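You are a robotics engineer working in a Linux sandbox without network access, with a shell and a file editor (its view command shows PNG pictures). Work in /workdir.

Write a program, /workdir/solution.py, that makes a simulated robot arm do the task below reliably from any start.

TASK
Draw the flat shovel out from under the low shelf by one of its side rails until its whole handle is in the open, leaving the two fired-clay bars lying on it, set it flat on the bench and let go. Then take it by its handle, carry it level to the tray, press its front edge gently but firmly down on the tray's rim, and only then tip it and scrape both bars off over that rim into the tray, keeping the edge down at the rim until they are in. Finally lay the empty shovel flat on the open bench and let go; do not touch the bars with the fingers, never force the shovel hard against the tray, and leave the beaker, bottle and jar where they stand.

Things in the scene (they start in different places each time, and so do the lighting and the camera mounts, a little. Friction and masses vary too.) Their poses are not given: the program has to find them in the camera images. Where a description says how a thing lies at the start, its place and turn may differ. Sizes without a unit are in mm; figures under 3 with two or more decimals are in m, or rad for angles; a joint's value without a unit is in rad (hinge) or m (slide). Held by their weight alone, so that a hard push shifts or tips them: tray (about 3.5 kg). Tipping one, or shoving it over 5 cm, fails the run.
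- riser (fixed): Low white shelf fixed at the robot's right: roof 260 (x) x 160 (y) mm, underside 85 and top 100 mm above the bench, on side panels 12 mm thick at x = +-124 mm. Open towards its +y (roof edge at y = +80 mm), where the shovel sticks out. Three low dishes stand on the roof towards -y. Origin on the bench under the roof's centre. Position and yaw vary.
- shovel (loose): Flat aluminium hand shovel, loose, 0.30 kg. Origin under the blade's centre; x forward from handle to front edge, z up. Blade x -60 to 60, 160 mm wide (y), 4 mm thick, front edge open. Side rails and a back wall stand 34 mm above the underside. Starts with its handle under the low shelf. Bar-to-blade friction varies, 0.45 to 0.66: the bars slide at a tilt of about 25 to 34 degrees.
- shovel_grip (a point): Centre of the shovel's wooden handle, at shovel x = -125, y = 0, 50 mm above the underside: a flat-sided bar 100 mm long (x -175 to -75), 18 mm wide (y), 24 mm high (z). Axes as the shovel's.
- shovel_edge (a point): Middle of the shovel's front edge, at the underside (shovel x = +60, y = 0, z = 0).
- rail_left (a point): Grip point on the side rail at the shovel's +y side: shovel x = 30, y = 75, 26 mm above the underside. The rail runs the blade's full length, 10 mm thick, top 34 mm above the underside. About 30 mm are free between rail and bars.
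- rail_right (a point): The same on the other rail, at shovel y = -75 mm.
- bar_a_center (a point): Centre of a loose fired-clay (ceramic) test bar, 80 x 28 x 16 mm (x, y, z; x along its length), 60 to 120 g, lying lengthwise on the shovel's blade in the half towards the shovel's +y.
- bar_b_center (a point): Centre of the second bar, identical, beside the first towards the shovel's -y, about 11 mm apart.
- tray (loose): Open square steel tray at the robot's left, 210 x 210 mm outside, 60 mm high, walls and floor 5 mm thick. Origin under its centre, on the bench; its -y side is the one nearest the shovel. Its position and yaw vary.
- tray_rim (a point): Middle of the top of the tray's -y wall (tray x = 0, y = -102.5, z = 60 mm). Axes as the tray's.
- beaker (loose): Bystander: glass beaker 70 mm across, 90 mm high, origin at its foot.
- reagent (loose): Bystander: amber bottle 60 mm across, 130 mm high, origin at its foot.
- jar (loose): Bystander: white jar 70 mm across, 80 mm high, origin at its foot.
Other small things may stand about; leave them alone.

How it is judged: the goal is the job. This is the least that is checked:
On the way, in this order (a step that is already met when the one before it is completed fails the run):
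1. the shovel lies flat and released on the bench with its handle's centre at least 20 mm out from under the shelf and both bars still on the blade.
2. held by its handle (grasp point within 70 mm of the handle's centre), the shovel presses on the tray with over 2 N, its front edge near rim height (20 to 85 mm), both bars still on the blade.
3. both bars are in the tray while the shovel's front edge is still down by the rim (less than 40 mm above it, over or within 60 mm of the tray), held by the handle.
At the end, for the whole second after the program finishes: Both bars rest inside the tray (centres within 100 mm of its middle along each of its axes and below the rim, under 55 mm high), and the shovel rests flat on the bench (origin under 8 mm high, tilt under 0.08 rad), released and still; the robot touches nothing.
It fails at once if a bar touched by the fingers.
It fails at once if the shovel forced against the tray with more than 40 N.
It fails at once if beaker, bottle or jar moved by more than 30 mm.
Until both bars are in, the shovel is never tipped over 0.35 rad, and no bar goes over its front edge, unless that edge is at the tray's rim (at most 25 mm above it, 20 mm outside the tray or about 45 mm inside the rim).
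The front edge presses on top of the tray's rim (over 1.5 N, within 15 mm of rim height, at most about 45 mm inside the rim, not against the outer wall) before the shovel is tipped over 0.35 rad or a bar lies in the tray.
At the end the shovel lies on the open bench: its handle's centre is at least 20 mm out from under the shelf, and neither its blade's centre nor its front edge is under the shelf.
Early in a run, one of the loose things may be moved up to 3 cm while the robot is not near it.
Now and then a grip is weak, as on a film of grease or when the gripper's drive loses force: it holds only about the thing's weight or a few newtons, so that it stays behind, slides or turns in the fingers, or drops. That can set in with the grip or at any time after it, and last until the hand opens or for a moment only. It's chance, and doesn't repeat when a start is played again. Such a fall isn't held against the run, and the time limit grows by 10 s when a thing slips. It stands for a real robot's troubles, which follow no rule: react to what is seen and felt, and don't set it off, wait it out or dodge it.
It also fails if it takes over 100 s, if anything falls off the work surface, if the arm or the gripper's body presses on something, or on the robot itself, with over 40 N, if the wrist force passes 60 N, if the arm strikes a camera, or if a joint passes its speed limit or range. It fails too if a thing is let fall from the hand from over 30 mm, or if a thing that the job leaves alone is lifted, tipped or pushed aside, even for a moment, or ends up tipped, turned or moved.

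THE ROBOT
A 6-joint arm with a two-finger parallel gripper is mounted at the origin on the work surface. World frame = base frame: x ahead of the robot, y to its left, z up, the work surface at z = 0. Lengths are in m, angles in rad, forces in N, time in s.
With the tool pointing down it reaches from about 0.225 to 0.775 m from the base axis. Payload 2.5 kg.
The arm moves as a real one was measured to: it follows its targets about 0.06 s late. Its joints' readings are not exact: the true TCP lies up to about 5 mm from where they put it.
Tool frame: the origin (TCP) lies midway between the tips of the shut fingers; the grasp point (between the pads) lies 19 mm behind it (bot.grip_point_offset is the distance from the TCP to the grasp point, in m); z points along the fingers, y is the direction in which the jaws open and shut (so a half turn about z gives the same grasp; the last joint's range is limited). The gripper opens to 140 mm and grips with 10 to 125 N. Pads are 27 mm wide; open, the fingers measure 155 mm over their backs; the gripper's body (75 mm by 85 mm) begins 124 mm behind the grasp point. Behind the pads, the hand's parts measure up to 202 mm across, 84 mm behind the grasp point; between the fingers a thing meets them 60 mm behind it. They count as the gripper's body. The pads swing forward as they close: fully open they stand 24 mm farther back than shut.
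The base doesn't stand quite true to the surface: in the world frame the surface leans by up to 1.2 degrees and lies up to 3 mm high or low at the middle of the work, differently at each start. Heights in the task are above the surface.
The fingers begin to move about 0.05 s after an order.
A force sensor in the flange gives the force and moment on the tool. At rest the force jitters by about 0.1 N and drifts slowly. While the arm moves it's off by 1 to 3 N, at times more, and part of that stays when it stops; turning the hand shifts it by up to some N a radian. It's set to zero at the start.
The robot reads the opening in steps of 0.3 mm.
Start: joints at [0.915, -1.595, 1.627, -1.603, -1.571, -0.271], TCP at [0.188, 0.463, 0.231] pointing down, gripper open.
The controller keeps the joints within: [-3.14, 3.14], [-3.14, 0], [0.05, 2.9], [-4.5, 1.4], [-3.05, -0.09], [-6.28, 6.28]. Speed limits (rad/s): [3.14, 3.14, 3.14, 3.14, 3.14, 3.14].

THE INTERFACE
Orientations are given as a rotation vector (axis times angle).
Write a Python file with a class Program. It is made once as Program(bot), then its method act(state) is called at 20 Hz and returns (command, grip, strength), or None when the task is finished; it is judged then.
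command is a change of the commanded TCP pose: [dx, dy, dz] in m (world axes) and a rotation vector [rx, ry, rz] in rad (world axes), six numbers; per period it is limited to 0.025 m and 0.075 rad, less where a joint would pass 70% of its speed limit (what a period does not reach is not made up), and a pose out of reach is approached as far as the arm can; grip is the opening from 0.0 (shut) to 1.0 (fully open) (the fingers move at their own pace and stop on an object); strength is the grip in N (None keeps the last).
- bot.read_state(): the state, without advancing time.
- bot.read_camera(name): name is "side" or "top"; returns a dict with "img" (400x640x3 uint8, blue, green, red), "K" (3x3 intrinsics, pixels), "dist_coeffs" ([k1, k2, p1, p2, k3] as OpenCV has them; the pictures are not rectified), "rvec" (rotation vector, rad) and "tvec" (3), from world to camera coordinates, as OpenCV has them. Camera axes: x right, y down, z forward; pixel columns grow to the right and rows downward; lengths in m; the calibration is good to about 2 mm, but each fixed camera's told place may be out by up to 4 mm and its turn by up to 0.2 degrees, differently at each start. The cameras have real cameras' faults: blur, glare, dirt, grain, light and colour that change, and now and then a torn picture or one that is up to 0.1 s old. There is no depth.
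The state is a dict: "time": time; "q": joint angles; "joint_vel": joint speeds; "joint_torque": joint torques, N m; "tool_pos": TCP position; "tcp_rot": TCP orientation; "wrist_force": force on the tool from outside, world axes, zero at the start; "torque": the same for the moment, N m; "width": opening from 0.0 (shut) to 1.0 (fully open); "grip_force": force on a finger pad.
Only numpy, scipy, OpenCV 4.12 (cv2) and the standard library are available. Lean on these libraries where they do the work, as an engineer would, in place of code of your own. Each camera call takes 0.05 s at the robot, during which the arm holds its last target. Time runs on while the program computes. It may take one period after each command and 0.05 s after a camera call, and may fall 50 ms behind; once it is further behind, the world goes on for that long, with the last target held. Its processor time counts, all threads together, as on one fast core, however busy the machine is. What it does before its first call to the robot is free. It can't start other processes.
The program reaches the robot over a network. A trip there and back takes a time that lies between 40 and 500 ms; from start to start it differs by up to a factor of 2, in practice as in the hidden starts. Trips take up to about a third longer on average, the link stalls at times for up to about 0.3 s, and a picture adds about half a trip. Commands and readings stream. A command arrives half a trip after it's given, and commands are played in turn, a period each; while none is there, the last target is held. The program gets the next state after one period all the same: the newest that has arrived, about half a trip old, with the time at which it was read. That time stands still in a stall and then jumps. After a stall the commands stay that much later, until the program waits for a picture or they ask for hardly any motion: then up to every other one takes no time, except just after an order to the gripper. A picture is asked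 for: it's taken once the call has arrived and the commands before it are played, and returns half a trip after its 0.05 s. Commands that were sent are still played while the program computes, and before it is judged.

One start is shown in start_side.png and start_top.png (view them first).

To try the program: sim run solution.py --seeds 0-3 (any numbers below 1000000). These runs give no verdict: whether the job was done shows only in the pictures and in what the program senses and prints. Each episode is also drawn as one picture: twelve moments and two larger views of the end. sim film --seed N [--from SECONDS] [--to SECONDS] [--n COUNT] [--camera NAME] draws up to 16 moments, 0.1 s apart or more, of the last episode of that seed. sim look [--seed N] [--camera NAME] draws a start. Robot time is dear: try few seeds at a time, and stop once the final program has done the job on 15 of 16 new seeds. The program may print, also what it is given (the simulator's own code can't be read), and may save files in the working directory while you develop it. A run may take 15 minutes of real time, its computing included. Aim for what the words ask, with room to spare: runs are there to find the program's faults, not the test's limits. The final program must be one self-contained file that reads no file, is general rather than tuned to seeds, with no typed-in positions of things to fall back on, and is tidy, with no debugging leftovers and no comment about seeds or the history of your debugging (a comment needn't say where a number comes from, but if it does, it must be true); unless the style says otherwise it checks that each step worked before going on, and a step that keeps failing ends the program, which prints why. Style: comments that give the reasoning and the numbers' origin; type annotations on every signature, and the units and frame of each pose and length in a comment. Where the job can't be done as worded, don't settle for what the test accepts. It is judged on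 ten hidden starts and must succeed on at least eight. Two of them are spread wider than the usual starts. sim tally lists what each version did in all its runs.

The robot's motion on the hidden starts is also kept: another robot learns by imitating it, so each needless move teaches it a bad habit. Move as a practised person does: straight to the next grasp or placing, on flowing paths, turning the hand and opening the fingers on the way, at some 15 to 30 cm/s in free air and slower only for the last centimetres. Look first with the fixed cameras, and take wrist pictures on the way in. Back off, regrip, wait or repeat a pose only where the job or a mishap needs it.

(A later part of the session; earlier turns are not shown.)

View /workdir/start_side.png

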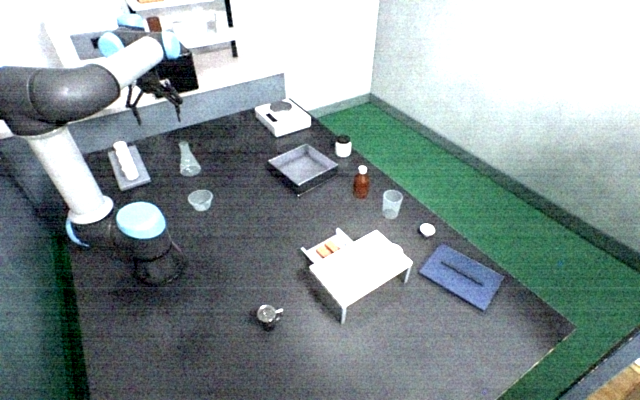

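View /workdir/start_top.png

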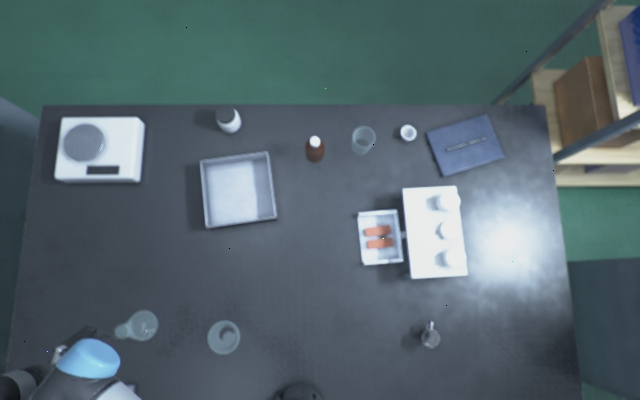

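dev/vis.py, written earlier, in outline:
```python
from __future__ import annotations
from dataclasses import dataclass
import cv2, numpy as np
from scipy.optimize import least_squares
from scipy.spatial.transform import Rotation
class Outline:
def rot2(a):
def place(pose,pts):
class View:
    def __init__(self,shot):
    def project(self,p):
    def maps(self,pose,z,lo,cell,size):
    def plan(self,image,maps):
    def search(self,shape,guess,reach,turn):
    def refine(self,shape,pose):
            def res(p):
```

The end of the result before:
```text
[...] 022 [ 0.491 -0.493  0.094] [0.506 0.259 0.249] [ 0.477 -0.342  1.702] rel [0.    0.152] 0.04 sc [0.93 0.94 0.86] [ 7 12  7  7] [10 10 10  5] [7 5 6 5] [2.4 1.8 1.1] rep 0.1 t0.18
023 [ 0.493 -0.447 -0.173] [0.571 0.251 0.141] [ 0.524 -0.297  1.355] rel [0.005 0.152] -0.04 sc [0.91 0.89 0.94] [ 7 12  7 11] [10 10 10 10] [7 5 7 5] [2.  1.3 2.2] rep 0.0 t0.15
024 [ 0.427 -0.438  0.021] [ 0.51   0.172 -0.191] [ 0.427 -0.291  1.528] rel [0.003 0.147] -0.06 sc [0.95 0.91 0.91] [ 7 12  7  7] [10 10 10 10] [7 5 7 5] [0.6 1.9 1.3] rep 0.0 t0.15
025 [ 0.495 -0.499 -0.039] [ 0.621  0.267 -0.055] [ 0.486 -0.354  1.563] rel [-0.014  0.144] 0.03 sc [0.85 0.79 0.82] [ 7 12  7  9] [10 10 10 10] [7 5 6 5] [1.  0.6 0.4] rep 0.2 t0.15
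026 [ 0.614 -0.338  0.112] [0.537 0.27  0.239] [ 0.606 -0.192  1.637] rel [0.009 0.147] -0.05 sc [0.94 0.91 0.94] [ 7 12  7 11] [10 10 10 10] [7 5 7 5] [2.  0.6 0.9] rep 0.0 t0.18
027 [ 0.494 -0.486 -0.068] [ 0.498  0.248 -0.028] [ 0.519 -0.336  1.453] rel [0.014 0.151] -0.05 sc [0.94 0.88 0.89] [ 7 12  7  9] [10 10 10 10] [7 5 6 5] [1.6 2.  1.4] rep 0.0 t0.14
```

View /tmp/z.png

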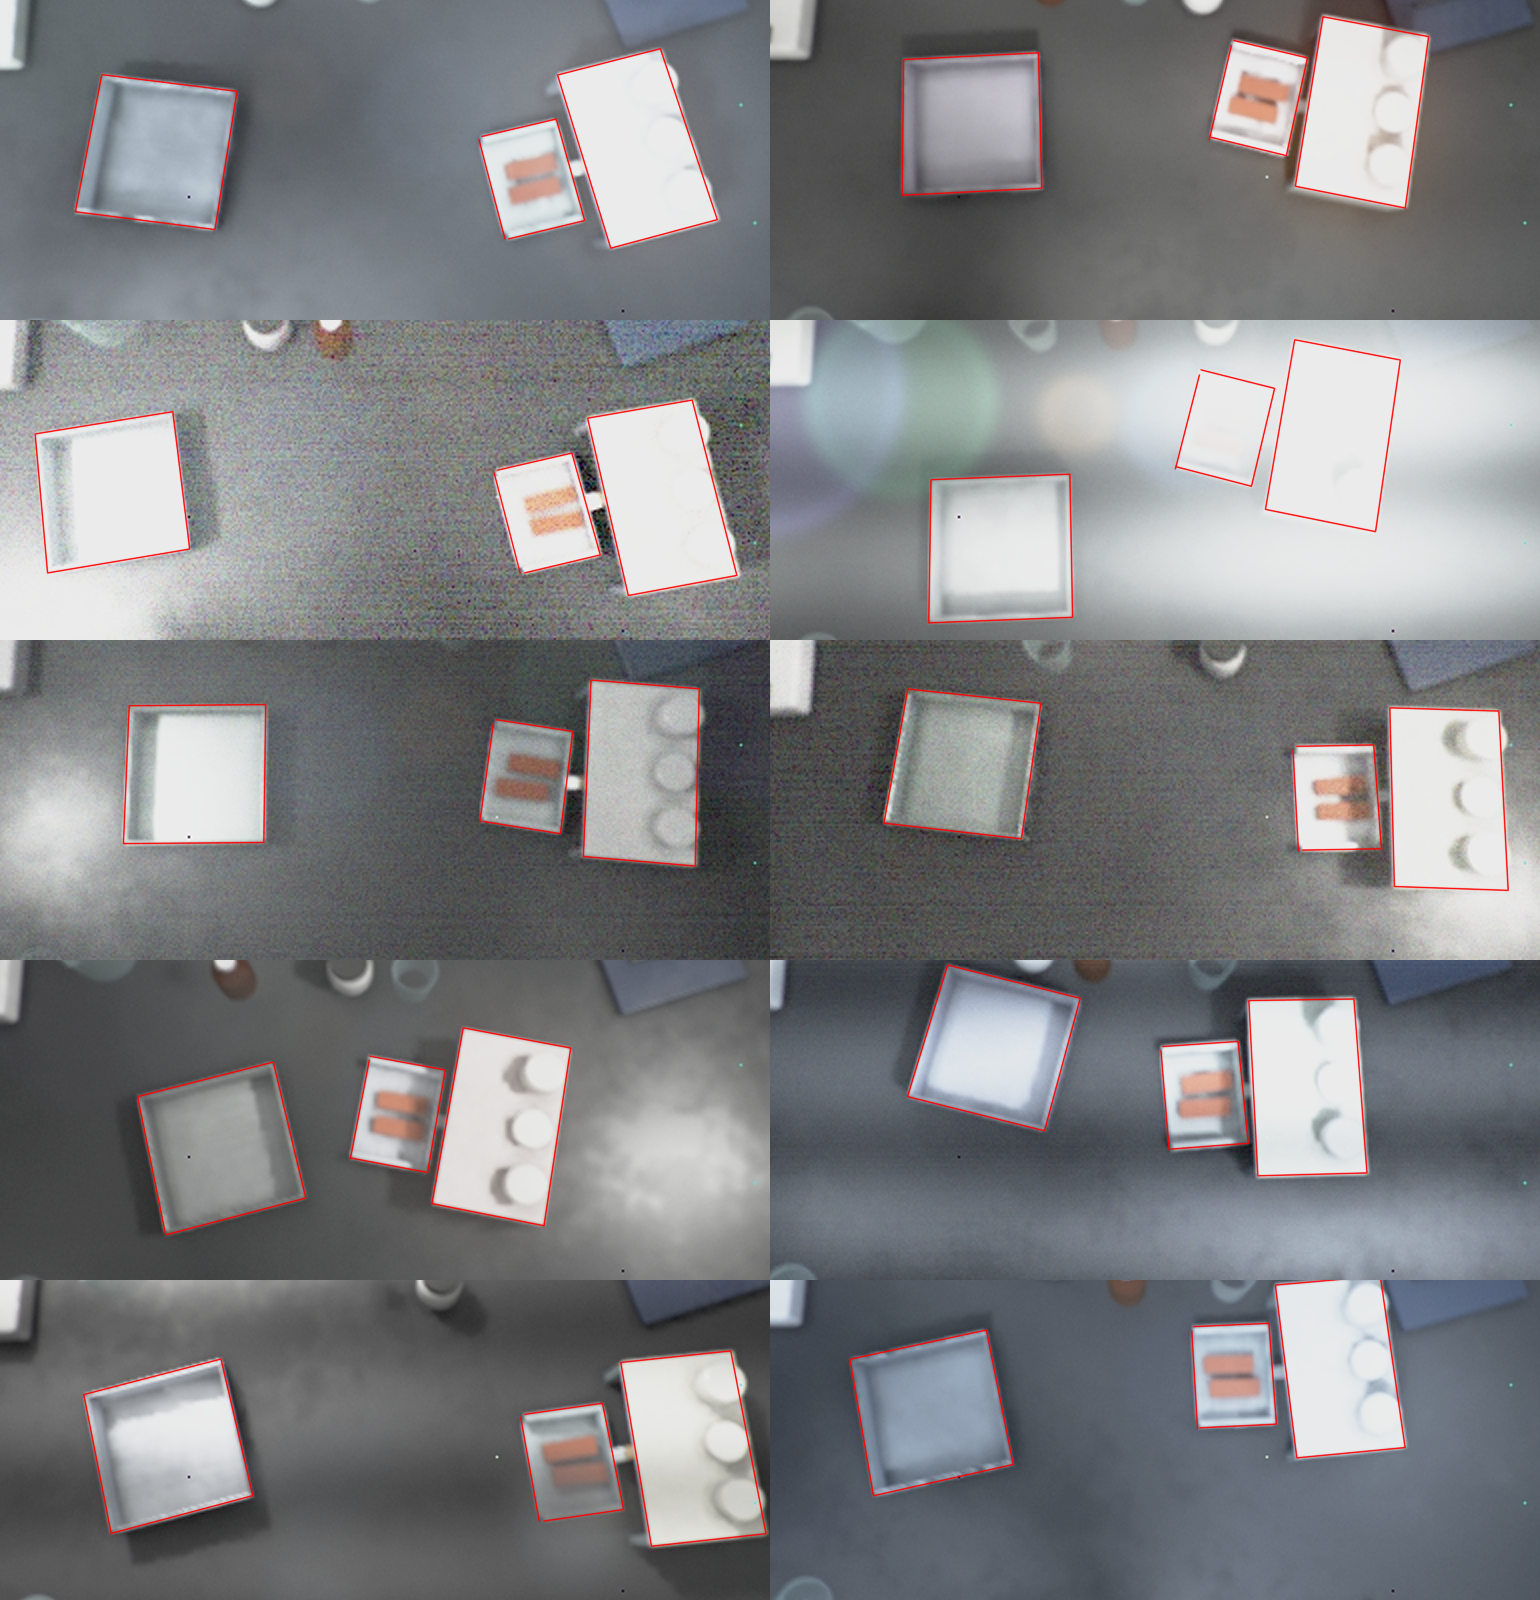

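```bash
cd /workdir/dev; cat > to.py <<'E'
from vis import *
import pickle,glob,time
P=np.load('P.npy')
CELL=0.005; LO=np.array([0.15,-0.60]); SIZE=(150,230)
def clutter(v,known):
    maps=v.maps(np.zeros(3),0.,LO,CELL,SIZE)
    ignore=np.zeros(v.gray.shape,np.uint8)
    for shape,pose in known:
        c=place(pose,(np.array(shape.half)+0.012)*[[1,1],[1,-1],[-1,-1],[-1,1]])
        pts=v.project(np.vstack([np.c_[c,[z]*4] for z in (0,max(shape.heights)+.01)]))
        cv2.fillConvexPoly(ignore,cv2.convexHull(np.round(pts).astype(np.int32)),1)
    ignore=cv2.remap(ignore,*maps,cv2.INTER_NEAREST)
    flat=v.plan(cv2.GaussianBlur(cv2.medianBlur(v.img,3),(0,0),1.2),maps)
    free=(1-ignore).astype(np.float32)
    fill=cv2.GaussianBlur(flat*free[...,None],(0,0),8)/np.maximum(cv2.GaussianBlur(free,(0,0),8),1e-6)[...,None]
    flat=np.where(ignore[...,None]>0,fill,flat).astype(np.float32)
    bench=cv2.medianBlur(flat.astype(np.uint8),25).astype(np.float32)
    diff=cv2.GaussianBlur(flat-bench,(0,0),.7)
    light=diff.mean(2); tint=np.abs(diff-light[...,None]).max(2)
    level=bench.mean(2)
    sharp=cv2.morphologyEx(flat.mean(2),cv2.MORPH_GRADIENT,np.ones((3,3)))
    sharp=cv2.dilate(sharp,np.ones((5,5)))
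    m=(((light>7)&(sharp>9))|(tint>8))&(ignore==0)
    m=cv2.morphologyEx(m.astype(np.uint8),cv2.MORPH_OPEN,np.ones((2,2)))
    return m,v.plan(v.img,maps)
ims=[]
for f,p in zip(sorted(glob.glob('cap/s*.pkl')),P):
    d=pickle.load(open(f,'rb')); v=View(d['top'][1])
    t=time.process_time()
    m,im=clutter(v,[(SHELF,p[:3]),(TRAY,p[3:6]),(BLADE,p[6:])]); t=time.process_time()-t
    im=cv2.resize(im,None,fx=2,fy=2);m=cv2.resize(m,None,fx=2,fy=2,interpolation=0)
    cv2.drawContours(im,cv2.findContours(m,cv2.RETR_LIST,1)[0],-1,(0,0,255),1)
    ims.append(im.transpose(1,0,2)[::-1,::-1])
print(t)
cv2.imwrite('/tmp/z.png',np.vstack([np.hstack(ims[i:i+4]) for i in range(0,28,4)]))
E
python3 to.py
```

View /tmp/z.png

```text
0.015929330999999936
```

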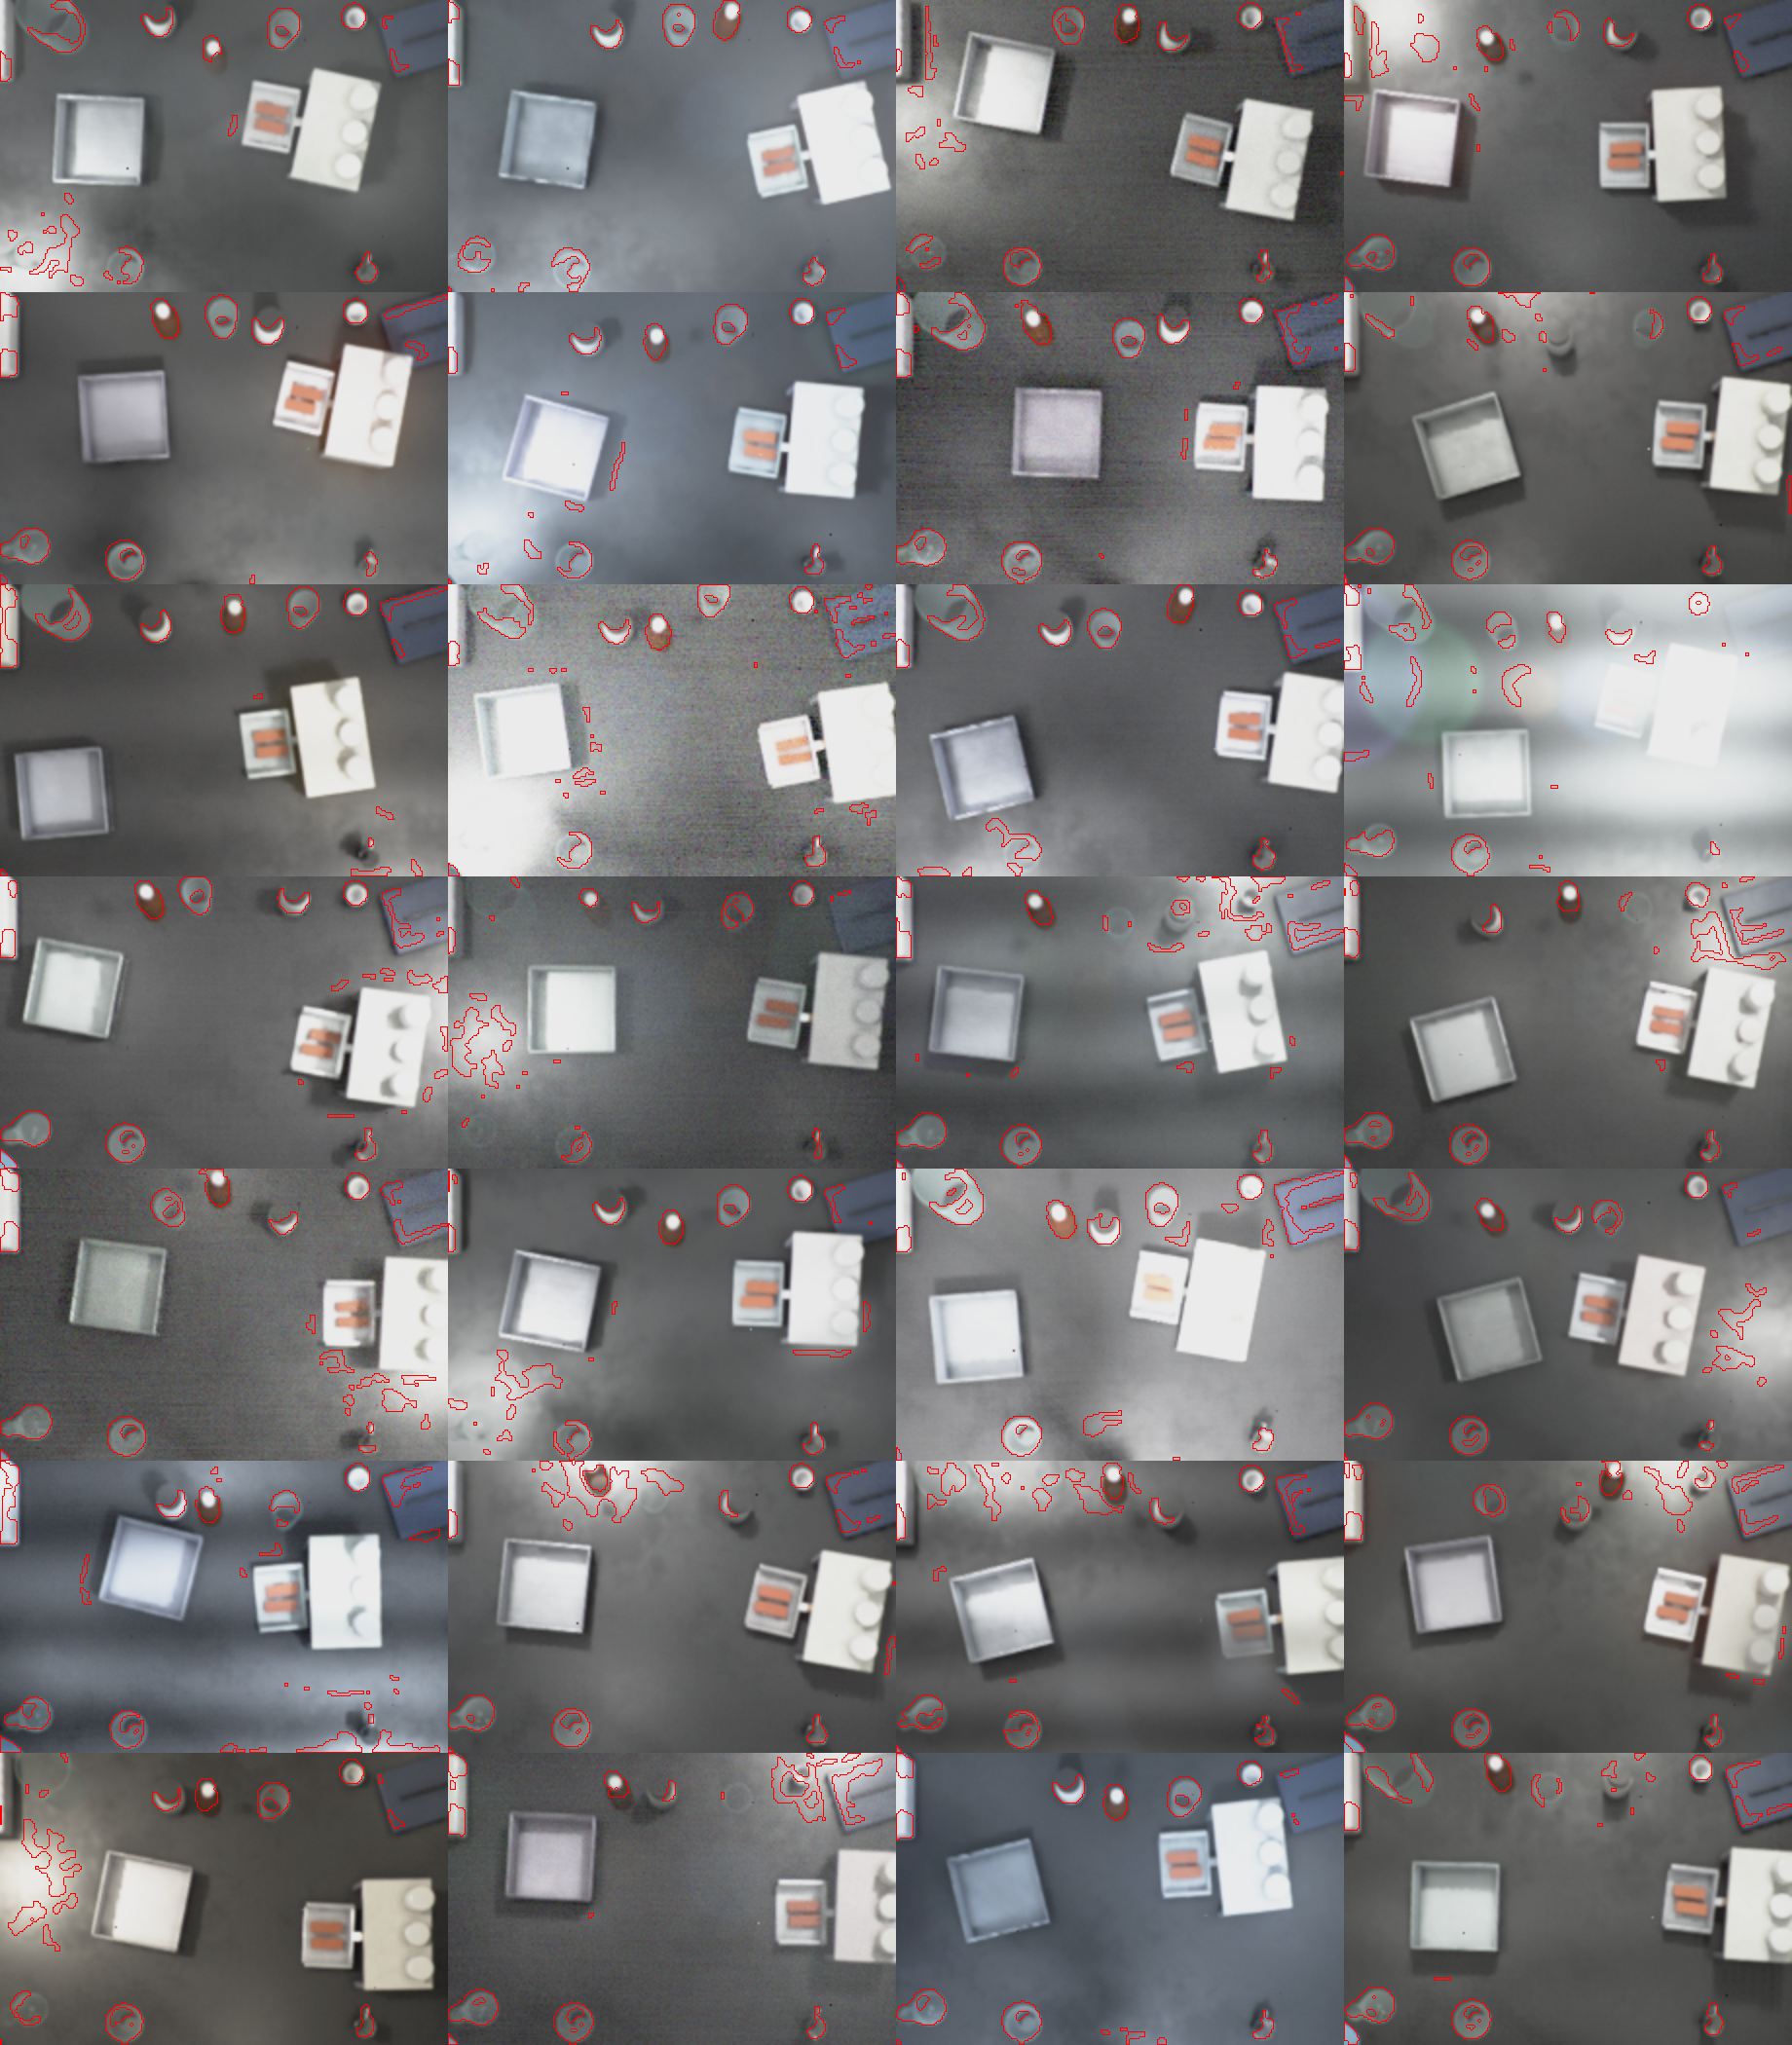

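```bash
cd /workdir/dev; cat > to.py <<'E'
from vis import *
import pickle,glob,time
P=np.load('P.npy')
CELL=0.003; LO=np.array([0.15,-0.50]); SIZE=(250,320)
def ring(v,z,radii):
    maps=v.maps(np.zeros(3),z,LO,CELL,SIZE)
    g=v.plan(v.gray,maps)
    gx=cv2.Sobel(g,cv2.CV_32F,1,0,scale=1/8);gy=cv2.Sobel(g,cv2.CV_32F,0,1,scale=1/8)
    c=cv2.blur(gx*gx-gy*gy,(3,3));s=cv2.blur(2*gx*gy,(3,3));n=cv2.blur(gx*gx+gy*gy,(3,3))+(1.5*v.noise)**2
    out=[]
    for r in radii:
        y,x=np.mgrid[-18:19,-18:19]*CELL
        w=np.exp(-((np.hypot(x,y)-r)/0.003)**2);w/=w.sum();a=2*np.arctan2(y,x)
        out.append(cv2.filter2D(c/n,-1,w*np.cos(a))+cv2.filter2D(s/n,-1,w*np.sin(a)))
    return out
def clutter(v,known):
    f=ring(v,0,(.029,.034,.042)); t=ring(v,.085,(.029,.034)); t2=ring(v,.04,(.029,.034,.042))
    sc=np.maximum.reduce([(f[0]+t[0])/2,(f[1]+t[1])/2])
    pk=(sc==cv2.dilate(sc,np.ones((25,25))))&(sc>.22)
    return [(x,y,sc[y,x]) for y,x in np.argwhere(pk)],v.plan(v.img,v.maps(np.zeros(3),0,LO,CELL,SIZE))
ims=[]
for f,p in zip(sorted(glob.glob('cap/s*.pkl')),P):
    d=pickle.load(open(f,'rb')); v=View(d['top'][1])
    t=time.process_time()
    m,im=clutter(v,[(SHELF,p[:3]),(TRAY,p[3:6]),(BLADE,p[6:])]); t=time.process_time()-t
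    im=im.transpose(1,0,2)[::-1,::-1].copy()
    for x,y,s in m:
        c=(SIZE[1]-1-y,SIZE[0]-1-x);cv2.circle(im,c,12,(0,0,255));cv2.putText(im,'%d'%(s*100),(c[0]-8,c[1]+24),0,.4,(0,255,255))
    ims.append(im)
print(t)
cv2.imwrite('/tmp/z.png',np.vstack([np.hstack(ims[i:i+5]) for i in range(0,25,5)]))
E
python3 to.py
```

View /tmp/z.png

```text
0.12152713299999984
```

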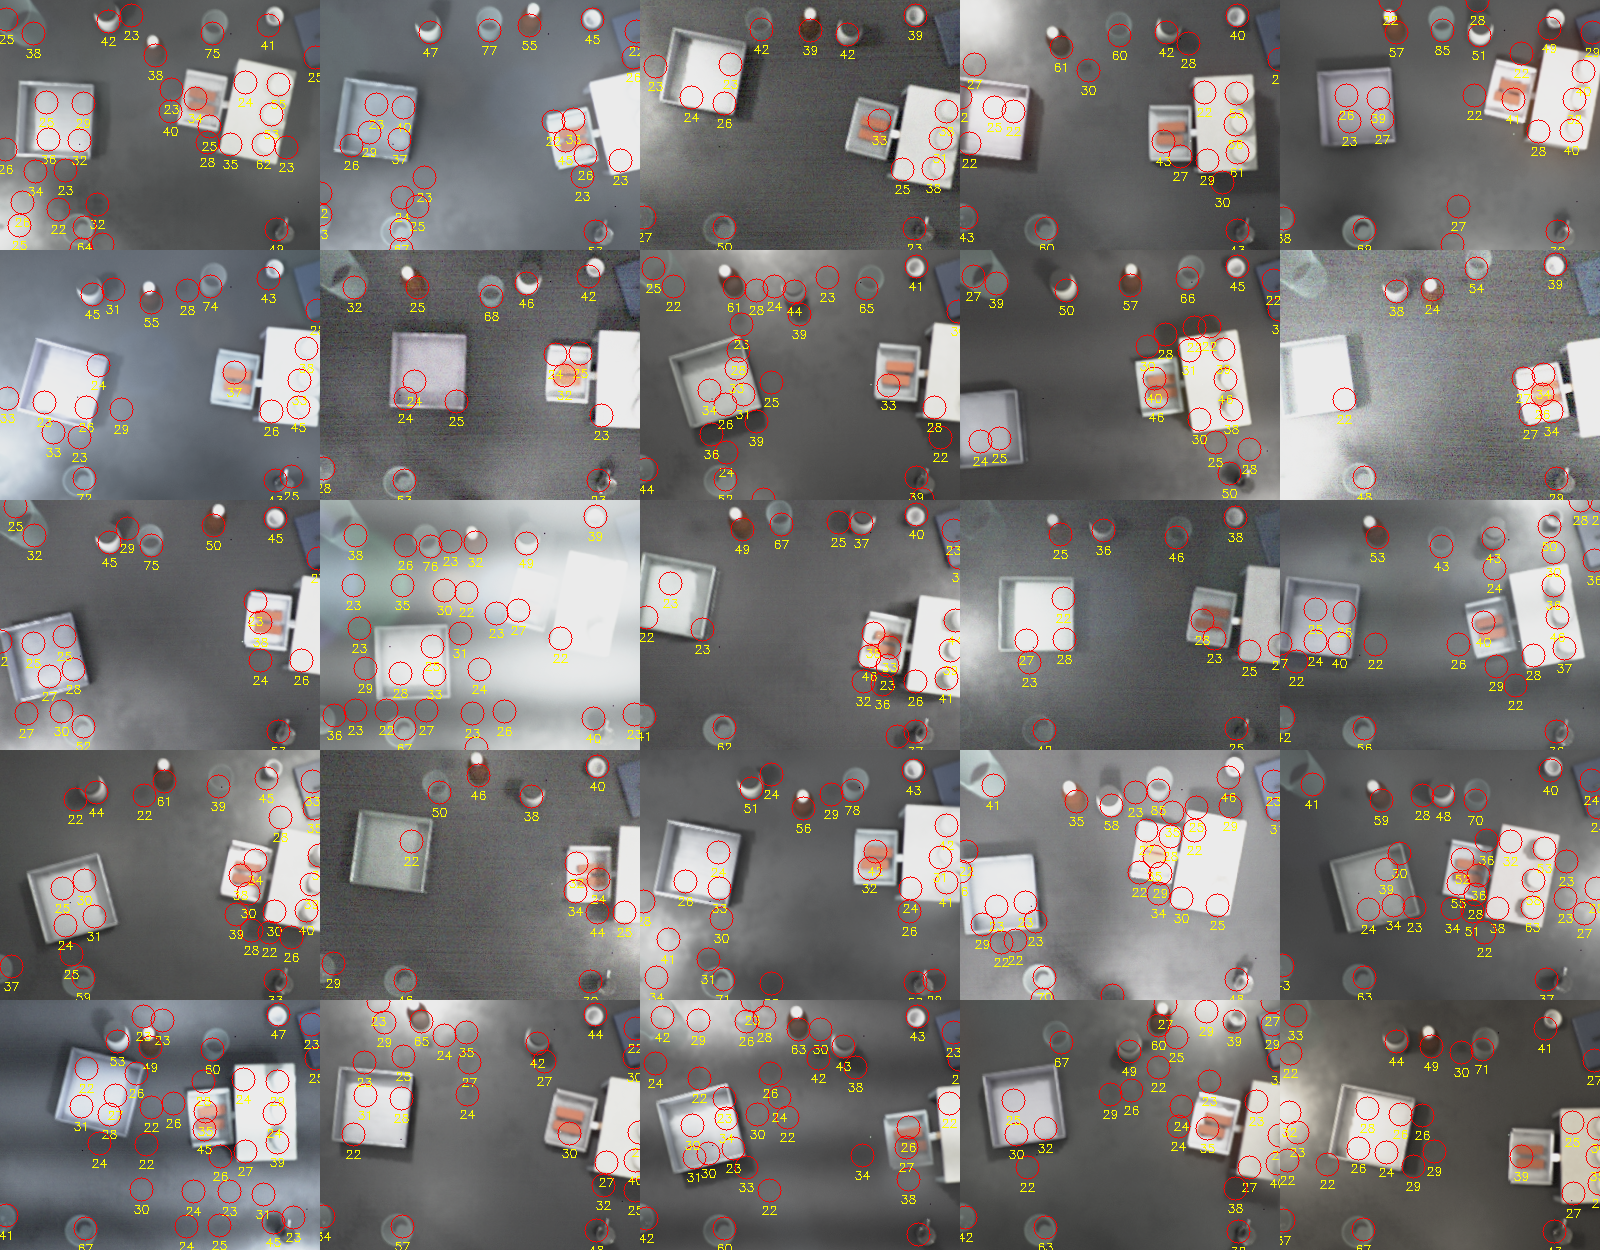

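```bash
cd /workdir; cat > dev/p1.py <<'E'
"""Draw a loaded shovel from under a shelf and scrape its two bars into a tray.

Units are m, rad, N and s. Three kinds of pose are used, all in the world (base) frame:
  spot   [x, y, yaw]            a thing lying flat on the bench;
  pose   [x, y, z, yaw, pitch]  the shovel's origin or the TCP; positive pitch is nose down.
                                At zero pitch the fingers point down, and they shut across yaw;
  point  [x, y, z]              in the frame named where it is used.
"""
from __future__ import annotations

from collections.abc import Callable, Generator, Sequence
from dataclasses import dataclass
from typing import Any

import cv2
import numpy as np
from scipy.optimize import least_squares
from scipy.spatial.transform import Rotation

Array = np.ndarray
Command = tuple[list[float], float, float]

cv2.setNumThreads(1)


# ------------------------------------------------------------------ things and geometry

@dataclass(frozen=True)
class Outline:
    """A thing's rectangle as seen from above, centred on its origin."""
    half: tuple[float, float]                   # m, along the thing's x and y
    heights: tuple[float, float, float, float]  # m above the bench of its +x, +y, -x, -y edges


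# Sizes from the task description, in each thing's own frame.
SHELF = Outline((0.130, 0.080), (0.100,) * 4)
TRAY = Outline((0.105, 0.105), (0.060,) * 4)
BLADE = Outline((0.060, 0.080), (0.004, 0.034, 0.034, 0.034))
PANEL_X = 0.124            # the shelf's side panels, 12 mm thick
RIM_Y, RIM_Z = -0.1025, 0.060
RAIL_Y = 0.075
HANDLE_END = -0.175
BAR_AREA = 0.080 * 0.028   # m^2
NORMALS = np.array([[1, 0], [0, 1], [-1, 0], [0, -1]])
CORNERS = np.array([[1, 1], [-1, 1], [-1, -1], [1, -1]])


def rot2(yaw: float) -> Array:
    c, s = np.cos(yaw), np.sin(yaw)
    return np.array([[c, -s], [s, c]])


def place(spot: Array, points: Any) -> Array:
    """World xy of points (m) given in the frame of a spot."""
    return np.asarray(points) @ rot2(spot[2]).T + spot[:2]


def place_all(spots: Array, points: Array) -> Array:
    """As place, for n spots and m points at once; gives n x m x 2."""
    turned = np.exp(1j * spots[:, 2:]) * (points @ [1, 1j])
    return np.stack([turned.real, turned.imag], axis=-1) + spots[:, None, :2]


def box_distance(points: Array, spot: Array, half: Sequence[float]) -> Array:
    """Distance (m) of world xy points from a rectangle at a spot; negative inside."""
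    over = np.abs((points - spot[:2]) @ rot2(spot[2])) - half
    u, v = over[..., 0], over[..., 1]
    return np.hypot(np.maximum(u, 0), np.maximum(v, 0)) + np.minimum(np.maximum(u, v), 0)


def attitude(pose: Array) -> Rotation:
    return Rotation.from_euler("ZY", pose[..., 3:5])


def shifted(pose: Array, point: Any) -> Array:
    """The pose moved by a vector (m) given in its own frame."""
    out = np.array(pose, float)
    out[..., :3] += attitude(out).apply(np.array(point, float))
    return out


def raised(pose: Array, height: float) -> Array:
    """The pose moved up by a height (m)."""
    return pose + [0, 0, height, 0, 0]


def flat(spot: Array, z: float = 0.0) -> Array:
    """The level pose over a spot, at world height z (m)."""
    return np.array([spot[0], spot[1], z, spot[2], 0.0])


def spot_of(pose: Array) -> Array:
    return pose[[0, 1, 3]]


# ------------------------------------------------------------------------------- vision

def arm_capsules(q: Array, opening: float) -> list[tuple[Array, Array, float]]:
    """The arm as capsules (world ends and radius, m), to tell what it hides from a camera.

    The link lengths are a UR5e's published DH values, which fit this arm's readings."""
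    frame, frames = np.eye(4), []
    for angle, d, a, alpha in zip(q, (0.1625, 0, 0, 0.1333, 0.0997, 0.0996),
                                  (0, -0.425, -0.3922, 0, 0, 0), (1, 0, 0, 1, -1, 0)):
        link = np.eye(4)
        link[:3, :3] = Rotation.from_euler("ZX", [angle, alpha * np.pi / 2]).as_matrix()
        link[:3, 3] = a * np.cos(angle), a * np.sin(angle), d
        frame = frame @ link
        frames.append(frame)
    shoulder, elbow, wrist1, wrist2, wrist3, flange = (f[:3, 3] for f in frames)
    axis, along = frames[0][:3, 2], frame[:3, 2]
    capsules = [(shoulder + 0.138 * axis, elbow + 0.138 * axis, 0.065),
                (elbow + 0.138 * axis, elbow, 0.065), (elbow, wrist1, 0.048),
                (wrist1, wrist2, 0.050), (wrist2 - 0.5 * (wrist3 - wrist2), wrist3, 0.048),
                (wrist3 - 0.03 * along, flange + 0.10 * along, 0.048)]
    for across in (frame[:3, 0], -frame[:3, 0]):
        knuckle = flange + 0.14 * along + (0.035 + opening / 3) * across
        capsules.append((knuckle, flange + 0.235 * along + opening / 2 * across, 0.02))
    return capsules


class View:
    """One calibrated picture, and the measurements made in it."""

    def __init__(self, shot: dict[str, Any], arm: list[tuple[Array, Array, float]]) -> None:
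        self.img, self.K, self.dist = shot["img"], shot["K"], shot["dist_coeffs"]
        self.rvec, self.tvec = shot["rvec"], shot["tvec"]
        self.R = cv2.Rodrigues(self.rvec)[0]
        gray = cv2.cvtColor(self.img, cv2.COLOR_BGR2GRAY).astype(np.float32)
        self.gray = cv2.GaussianBlur(gray, (0, 0), 0.7)
        # Red minus blue marks the clay bars and the amber bottle, even when washed out.
        red = self.img[..., 2].astype(np.float32) - self.img[..., 0]
        self.red = cv2.GaussianBlur(red, (0, 0), 1.0)
        # Edges are judged against the grain, so that no threshold hangs on the exposure.
        self.grain = float(np.median(np.abs(np.diff(self.gray[::2], axis=1)))) + 0.15
        self.hidden = np.zeros_like(self.gray)
        for a, b, radius in arm:
            centres = np.linspace(a, b, 14)
            depths = centres @ self.R[2] + self.tvec[2]
            pixels = cv2.projectPoints(centres, self.rvec, self.tvec, self.K, self.dist)[0]
            for pixel, depth in zip(np.clip(pixels[:, 0], -1e4, 1e4), depths):
                cv2.circle(self.hidden, pixel.astype(int), int(self.K[0, 0] * radius / depth), 1, -1)

    def grid(self, spot: Array, z: float, first: Sequence[float], cell: float,
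             size: tuple[int, int]) -> tuple[Array, Array]:
        """Pixels of a level grid at height z (m). Columns run along the spot's x and rows
        along its y, `cell` m apart, starting from the point `first` in the spot's frame."""
        plane = np.zeros((3, 3))
        plane[:2, :2] = rot2(spot[2]) * cell
        plane[:, 2] = [*place(spot, first), z]
        rays = self.R @ plane
        rays[:, 2] += self.tvec
        return cv2.initUndistortRectifyMap(self.K, self.dist, np.linalg.inv(rays), np.eye(3),
                                           size, cv2.CV_32FC1)

    @staticmethod
    def sample(image: Array, grid: tuple[Array, Array], mode: int = cv2.INTER_LINEAR) -> Array:
        return cv2.remap(image, *grid, mode, borderMode=cv2.BORDER_REPLICATE)

    def find(self, shape: Outline, guess: Array, reach: float, turn: float) -> Array | None:
        """The spot of an outline within `reach` (m) and `turn` (rad) of a guess, if it shows."""
        spot, support = self.fit(shape, self.search(shape, guess, reach, turn))
        # Three sides fix a rectangle of known size with one to spare; glare or the arm may
        # take the fourth.
        return spot if np.sum(support >= 2) >= 3 and support.sum() >= 10 else None

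    def search(self, shape: Outline, guess: Array, reach: float, turn: float) -> Array:
        """Exhaustive search for the spot whose four sides are most clearly brighter inside."""
        cell = 0.004  # a little over a pixel on the bench
        hx, hy = (round(h / cell) for h in shape.half)
        n = int(reach / cell)
        first, size = (-(n + hx) * cell, -(n + hy) * cell), (2 * (n + hx) + 1, 2 * (n + hy) + 1)
        best_score, best = -np.inf, guess
        for yaw in guess[2] + np.linspace(-turn, turn, 2 * int(np.ceil(turn / 0.05)) + 1):
            frame, score, planes = np.array([*guess[:2], yaw]), 0, {}
            for z in set(shape.heights):
                grid = self.grid(frame, z, first, cell, size)
                planes[z] = self.sample(self.gray, grid), 1 - self.sample(self.hidden, grid)
            for (nx, ny), z in zip(NORMALS, shape.heights):
                gray, seen = planes[z]
                step = cv2.Sobel(gray, cv2.CV_32F, abs(nx), abs(ny), scale=-(nx + ny) / 8)
                vote = seen * step / (np.abs(step) + 4 * self.grain)
                vote = cv2.blur(vote, (1, 2 * hy - 1) if nx else (2 * hx - 1, 1))
                row, col = hy + ny * hy, hx + nx * hx
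                score = score + vote[row:row + 2 * n + 1, col:col + 2 * n + 1]
            _, top, _, at = cv2.minMaxLoc(score)
            if top > best_score:
                best_score, best = top, np.array([*place(frame, (np.array(at) - n) * cell), yaw])
        return best

    def edge_points(self, shape: Outline, spot: Array, side: int, window: int) -> list[Array]:
        """World xy of the sharpest outward darkening within `window` mm of one side,
        measured once in every 20 mm of it."""
        mm = 0.001
        out, length = shape.half[side % 2], 2 * shape.half[1 - side % 2] - 0.012
        pieces = round(length / 0.020)
        rows = int(length / mm / pieces)
        frame = spot + [0, 0, side * np.pi / 2]
        grid = self.grid(frame, shape.heights[side],
                         (out - (window + 1) * mm, -(pieces * rows - 1) * mm / 2), mm,
                         (2 * window + 3, pieces * rows))
        profiles = self.sample(self.gray, grid, cv2.INTER_CUBIC).reshape(pieces, rows, -1).mean(1)
        hidden = self.sample(self.hidden, grid).reshape(pieces, -1).mean(1)
        points = []
        for i, fall in enumerate((profiles[:, :-2] - profiles[:, 2:]) / 2):
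            peak = int(np.argmax(fall))
            if hidden[i] < 0.2 and 0 < peak < 2 * window and fall[peak] > 0.5 * self.grain:
                offset = np.average(np.arange(-window, window + 1) * mm,
                                    weights=np.maximum(fall - 0.7 * fall[peak], 0))
                points.append(place(frame, (out + offset, (i - (pieces - 1) / 2) * rows * mm)))
        return points

    def fit(self, shape: Outline, spot: Array) -> tuple[Array, Array]:
        """Refine a spot; also gives, per side, the number of edge points within 2 mm of it."""
        for window in (7, 5):
            found = [self.edge_points(shape, spot, side, window) for side in range(4)]
            sides = np.repeat(np.arange(4), [len(points) for points in found])
            if len(sides) < 6:
                return spot, np.zeros(4)
            points, start = np.array(sum(found, [])), spot

            def misfit(p: Array) -> Array:
                # p[3] is the swelling of bright things by blur: about 1.5 mm in test pictures.
                reach = np.sum((points - p[:2]) @ rot2(p[2]) * NORMALS[sides], axis=1)
                return np.r_[reach - np.take(shape.half, sides % 2) - p[3],
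                             p[3] - 0.0015, 0.05 * (p[:2] - start[:2])]

            result = least_squares(misfit, [*spot, 0.0015], loss="cauchy", f_scale=0.001,
                                   x_scale=[1, 1, 10, 1], max_nfev=15)
            spot = result.x[:3]
        return spot, np.bincount(sides[np.abs(result.fun[:len(sides)]) < 0.002], minlength=4)

    def clay(self, spot: Array, half: Sequence[float], z: float, least: float) -> tuple[Array, float]:
        """Cells (2 mm, xy in the spot's frame) of clay colour inside a rectangle at height z
        (m), and their contrast. Contrast under `least` grey levels counts as no clay."""
        cell = 0.002
        grid = self.grid(spot, z, -np.array(half), cell, (int(2 * half[0] / cell), int(2 * half[1] / cell)))
        red, seen = self.sample(self.red, grid), self.sample(self.hidden, grid) < 0.5
        if not seen.any():
            return np.empty((0, 2)), 0.0
        red = (red - np.percentile(red[seen], 35)) * seen
        contrast = float(np.percentile(red, 97.5))
        mask = (red > contrast / 2) & (contrast > least)
        mask = cv2.morphologyEx(mask.astype(np.uint8), cv2.MORPH_OPEN, np.ones((5, 5)))
        return np.argwhere(mask)[:, ::-1] * cell - half, contrast

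    def vessels(self, centre: Array, known: list[tuple[Outline, Array]]) -> Array:
        """World xy of round things 60 to 70 mm across within 0.35 m of a world xy centre.

        Only the direction of edges counts, round the foot and round the shoulder (85 mm up),
        so that clear glass shows as well as the white jar does."""
        cell, n = 0.0035, 100
        frame = np.array([*centre, 0.0])
        y, x = np.mgrid[-13:14, -13:14] * cell
        twice = 2 * np.arctan2(y, x)
        fine = [channel - cv2.GaussianBlur(channel, (0, 0), 3) for channel in (self.gray, self.red)]
        scores = np.zeros((2, 2 * n, 2 * n), np.float32)
        for z in (0.0, 0.085):
            grid = self.grid(frame, z, (-n * cell, -n * cell), cell, (2 * n, 2 * n))
            tensor = 0
            for channel, weight in zip(fine, (1.0, 0.5)):
                plane = self.sample(channel, grid)
                gx, gy = (cv2.Sobel(plane, cv2.CV_32F, *d, scale=weight / 8) for d in ((1, 0), (0, 1)))
                tensor = tensor + cv2.blur(np.dstack([gx * gx - gy * gy, 2 * gx * gy, gx * gx + gy * gy]), (3, 3))
            scale = (1 - self.sample(self.hidden, grid)) / (tensor[..., 2] + (1.2 * self.grain) ** 2)
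            for score, radius in zip(scores, (0.029, 0.034)):
                ring = np.exp(-((np.hypot(x, y) - radius) / 0.003) ** 2)
                ring /= 2 * ring.sum()
                score += cv2.filter2D(tensor[..., 0] * scale, -1, ring * np.cos(twice))
                score += cv2.filter2D(tensor[..., 1] * scale, -1, ring * np.sin(twice))
        score = scores.max(axis=0)
        peaks = (score > 0.24) & (score == cv2.dilate(score, np.ones((21, 21))))
        self.dbg = score[peaks]
        points = (np.argwhere(peaks)[:, ::-1] - n) * cell + centre
        for shape, spot in known:  # their corners look round too
            keep = box_distance(points, spot, shape.half) > 0.030
            points = points[keep]; self.dbg = self.dbg[keep]
        return points
E
cd dev; cat > to.py <<'E'
from p1 import *
import pickle,glob,time
P=np.load('P.npy');ims=[]
for f,p in zip(sorted(glob.glob('cap/s*.pkl')),P):
    d=pickle.load(open(f,'rb')); v=View(d['top'][1],arm_capsules(d['st']['q'],.14))
    t=time.process_time()
    m=v.vessels((p[3:5]+p[:2])/2,[(SHELF,p[:3]),(TRAY,p[3:6]),(BLADE,p[6:])]); t=time.process_time()-t
    c,k=v.clay(p[6:],(.056,.068),.02,0); c2,k2=v.clay(p[3:6],(.095,.095),.02,0)
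    print(f,len(c)*4e-6/BAR_AREA,round(k),c[:,1].min().round(3),c[:,1].max().round(3),round(k2),round(v.grain,1))
    im=v.img.copy()
    for (x,y),s in zip(m,v.dbg):
        c=cv2.projectPoints(np.array([[x,y,0]]),v.rvec,v.tvec,v.K,v.dist)[0][0,0].astype(int);cv2.circle(im,c,12,(0,0,255));cv2.putText(im,'%d'%(s*100),(c[0]-8,c[1]+24),0,.4,(0,255,255))
    ims.append(im[95:355,180:480])
print(t)
ims+=ims[:2]
cv2.imwrite('/tmp/z.png',np.vstack([np.hstack(ims[i:i+6]) for i in range(0,30,6)]))
E
python3 to.py
```

View /tmp/z.png

```text
cap/s000.pkl 1.8785714285714283 77 -0.034 0.036 5 0.5
cap/s001.pkl 1.7285714285714284 75 -0.03 0.03 6 0.6
cap/s002.pkl 1.9821428571428568 101 -0.032 0.034 3 1.9
cap/s003.pkl 1.9267857142857139 93 -0.034 0.03 7 0.8
cap/s004.pkl 2.1249999999999996 92 -0.032 0.032 2 0.6
cap/s005.pkl 1.996428571428571 100 -0.032 0.034 7 0.6
cap/s006.pkl 2.1428571428571423 93 -0.032 0.03 5 2.4
cap/s007.pkl 2.1125 106 -0.032 0.034 1 0.6
cap/s008.pkl 1.8482142857142854 96 -0.034 0.032 3 0.7
cap/s009.pkl 1.7249999999999996 90 -0.03 0.032 0 2.9
cap/s010.pkl 1.7625 101 -0.032 0.032 8 0.9
cap/s011.pkl 0.8160714285714284 5 0.01 0.036 3 0.6
cap/s012.pkl 1.6535714285714282 88 -0.032 0.034 2 0.9
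cap/s013.pkl 1.8125 63 -0.032 0.034 3 1.6
cap/s014.pkl 1.9232142857142855 77 -0.03 0.034 3 0.8
cap/s015.pkl 1.721428571428571 85 -0.026 0.036 1 0.7
cap/s016.pkl 1.6607142857142854 78 -0.032 0.034 5 2.0
cap/s017.pkl 2.1410714285714283 105 -0.032 0.032 5 0.6
cap/s018.pkl 1.7303571428571425 50 -0.03 0.03 4 0.9
cap/s019.pkl 1.596428571428571 89 -0.032 0.034 1 0.5
cap/s020.pkl 1.8910714285714285 85 -0.034 0.032 17 0.8
cap/s021.pkl 2.103571428571428 97 -0.034 0.034 3 0.6
cap/s022.pkl 1.4464285714285712 74 -0.034 0.03 7 0.6
cap/s023.pkl 1.921428571428571 87 -0.03 0.034 2 0.6
cap/s024.pkl 1.7982142857142853 80 -0.034 0.032 9 0.6
cap/s025.pkl 1.951785714285714 69 -0.03 0.034 4 1.5
cap/s026.pkl 2.1571428571428566 94 -0.034 0.032 8 0.6
cap/s027.pkl 2.05 98 -0.032 0.036 2 0.6
0.030267672999999995
```

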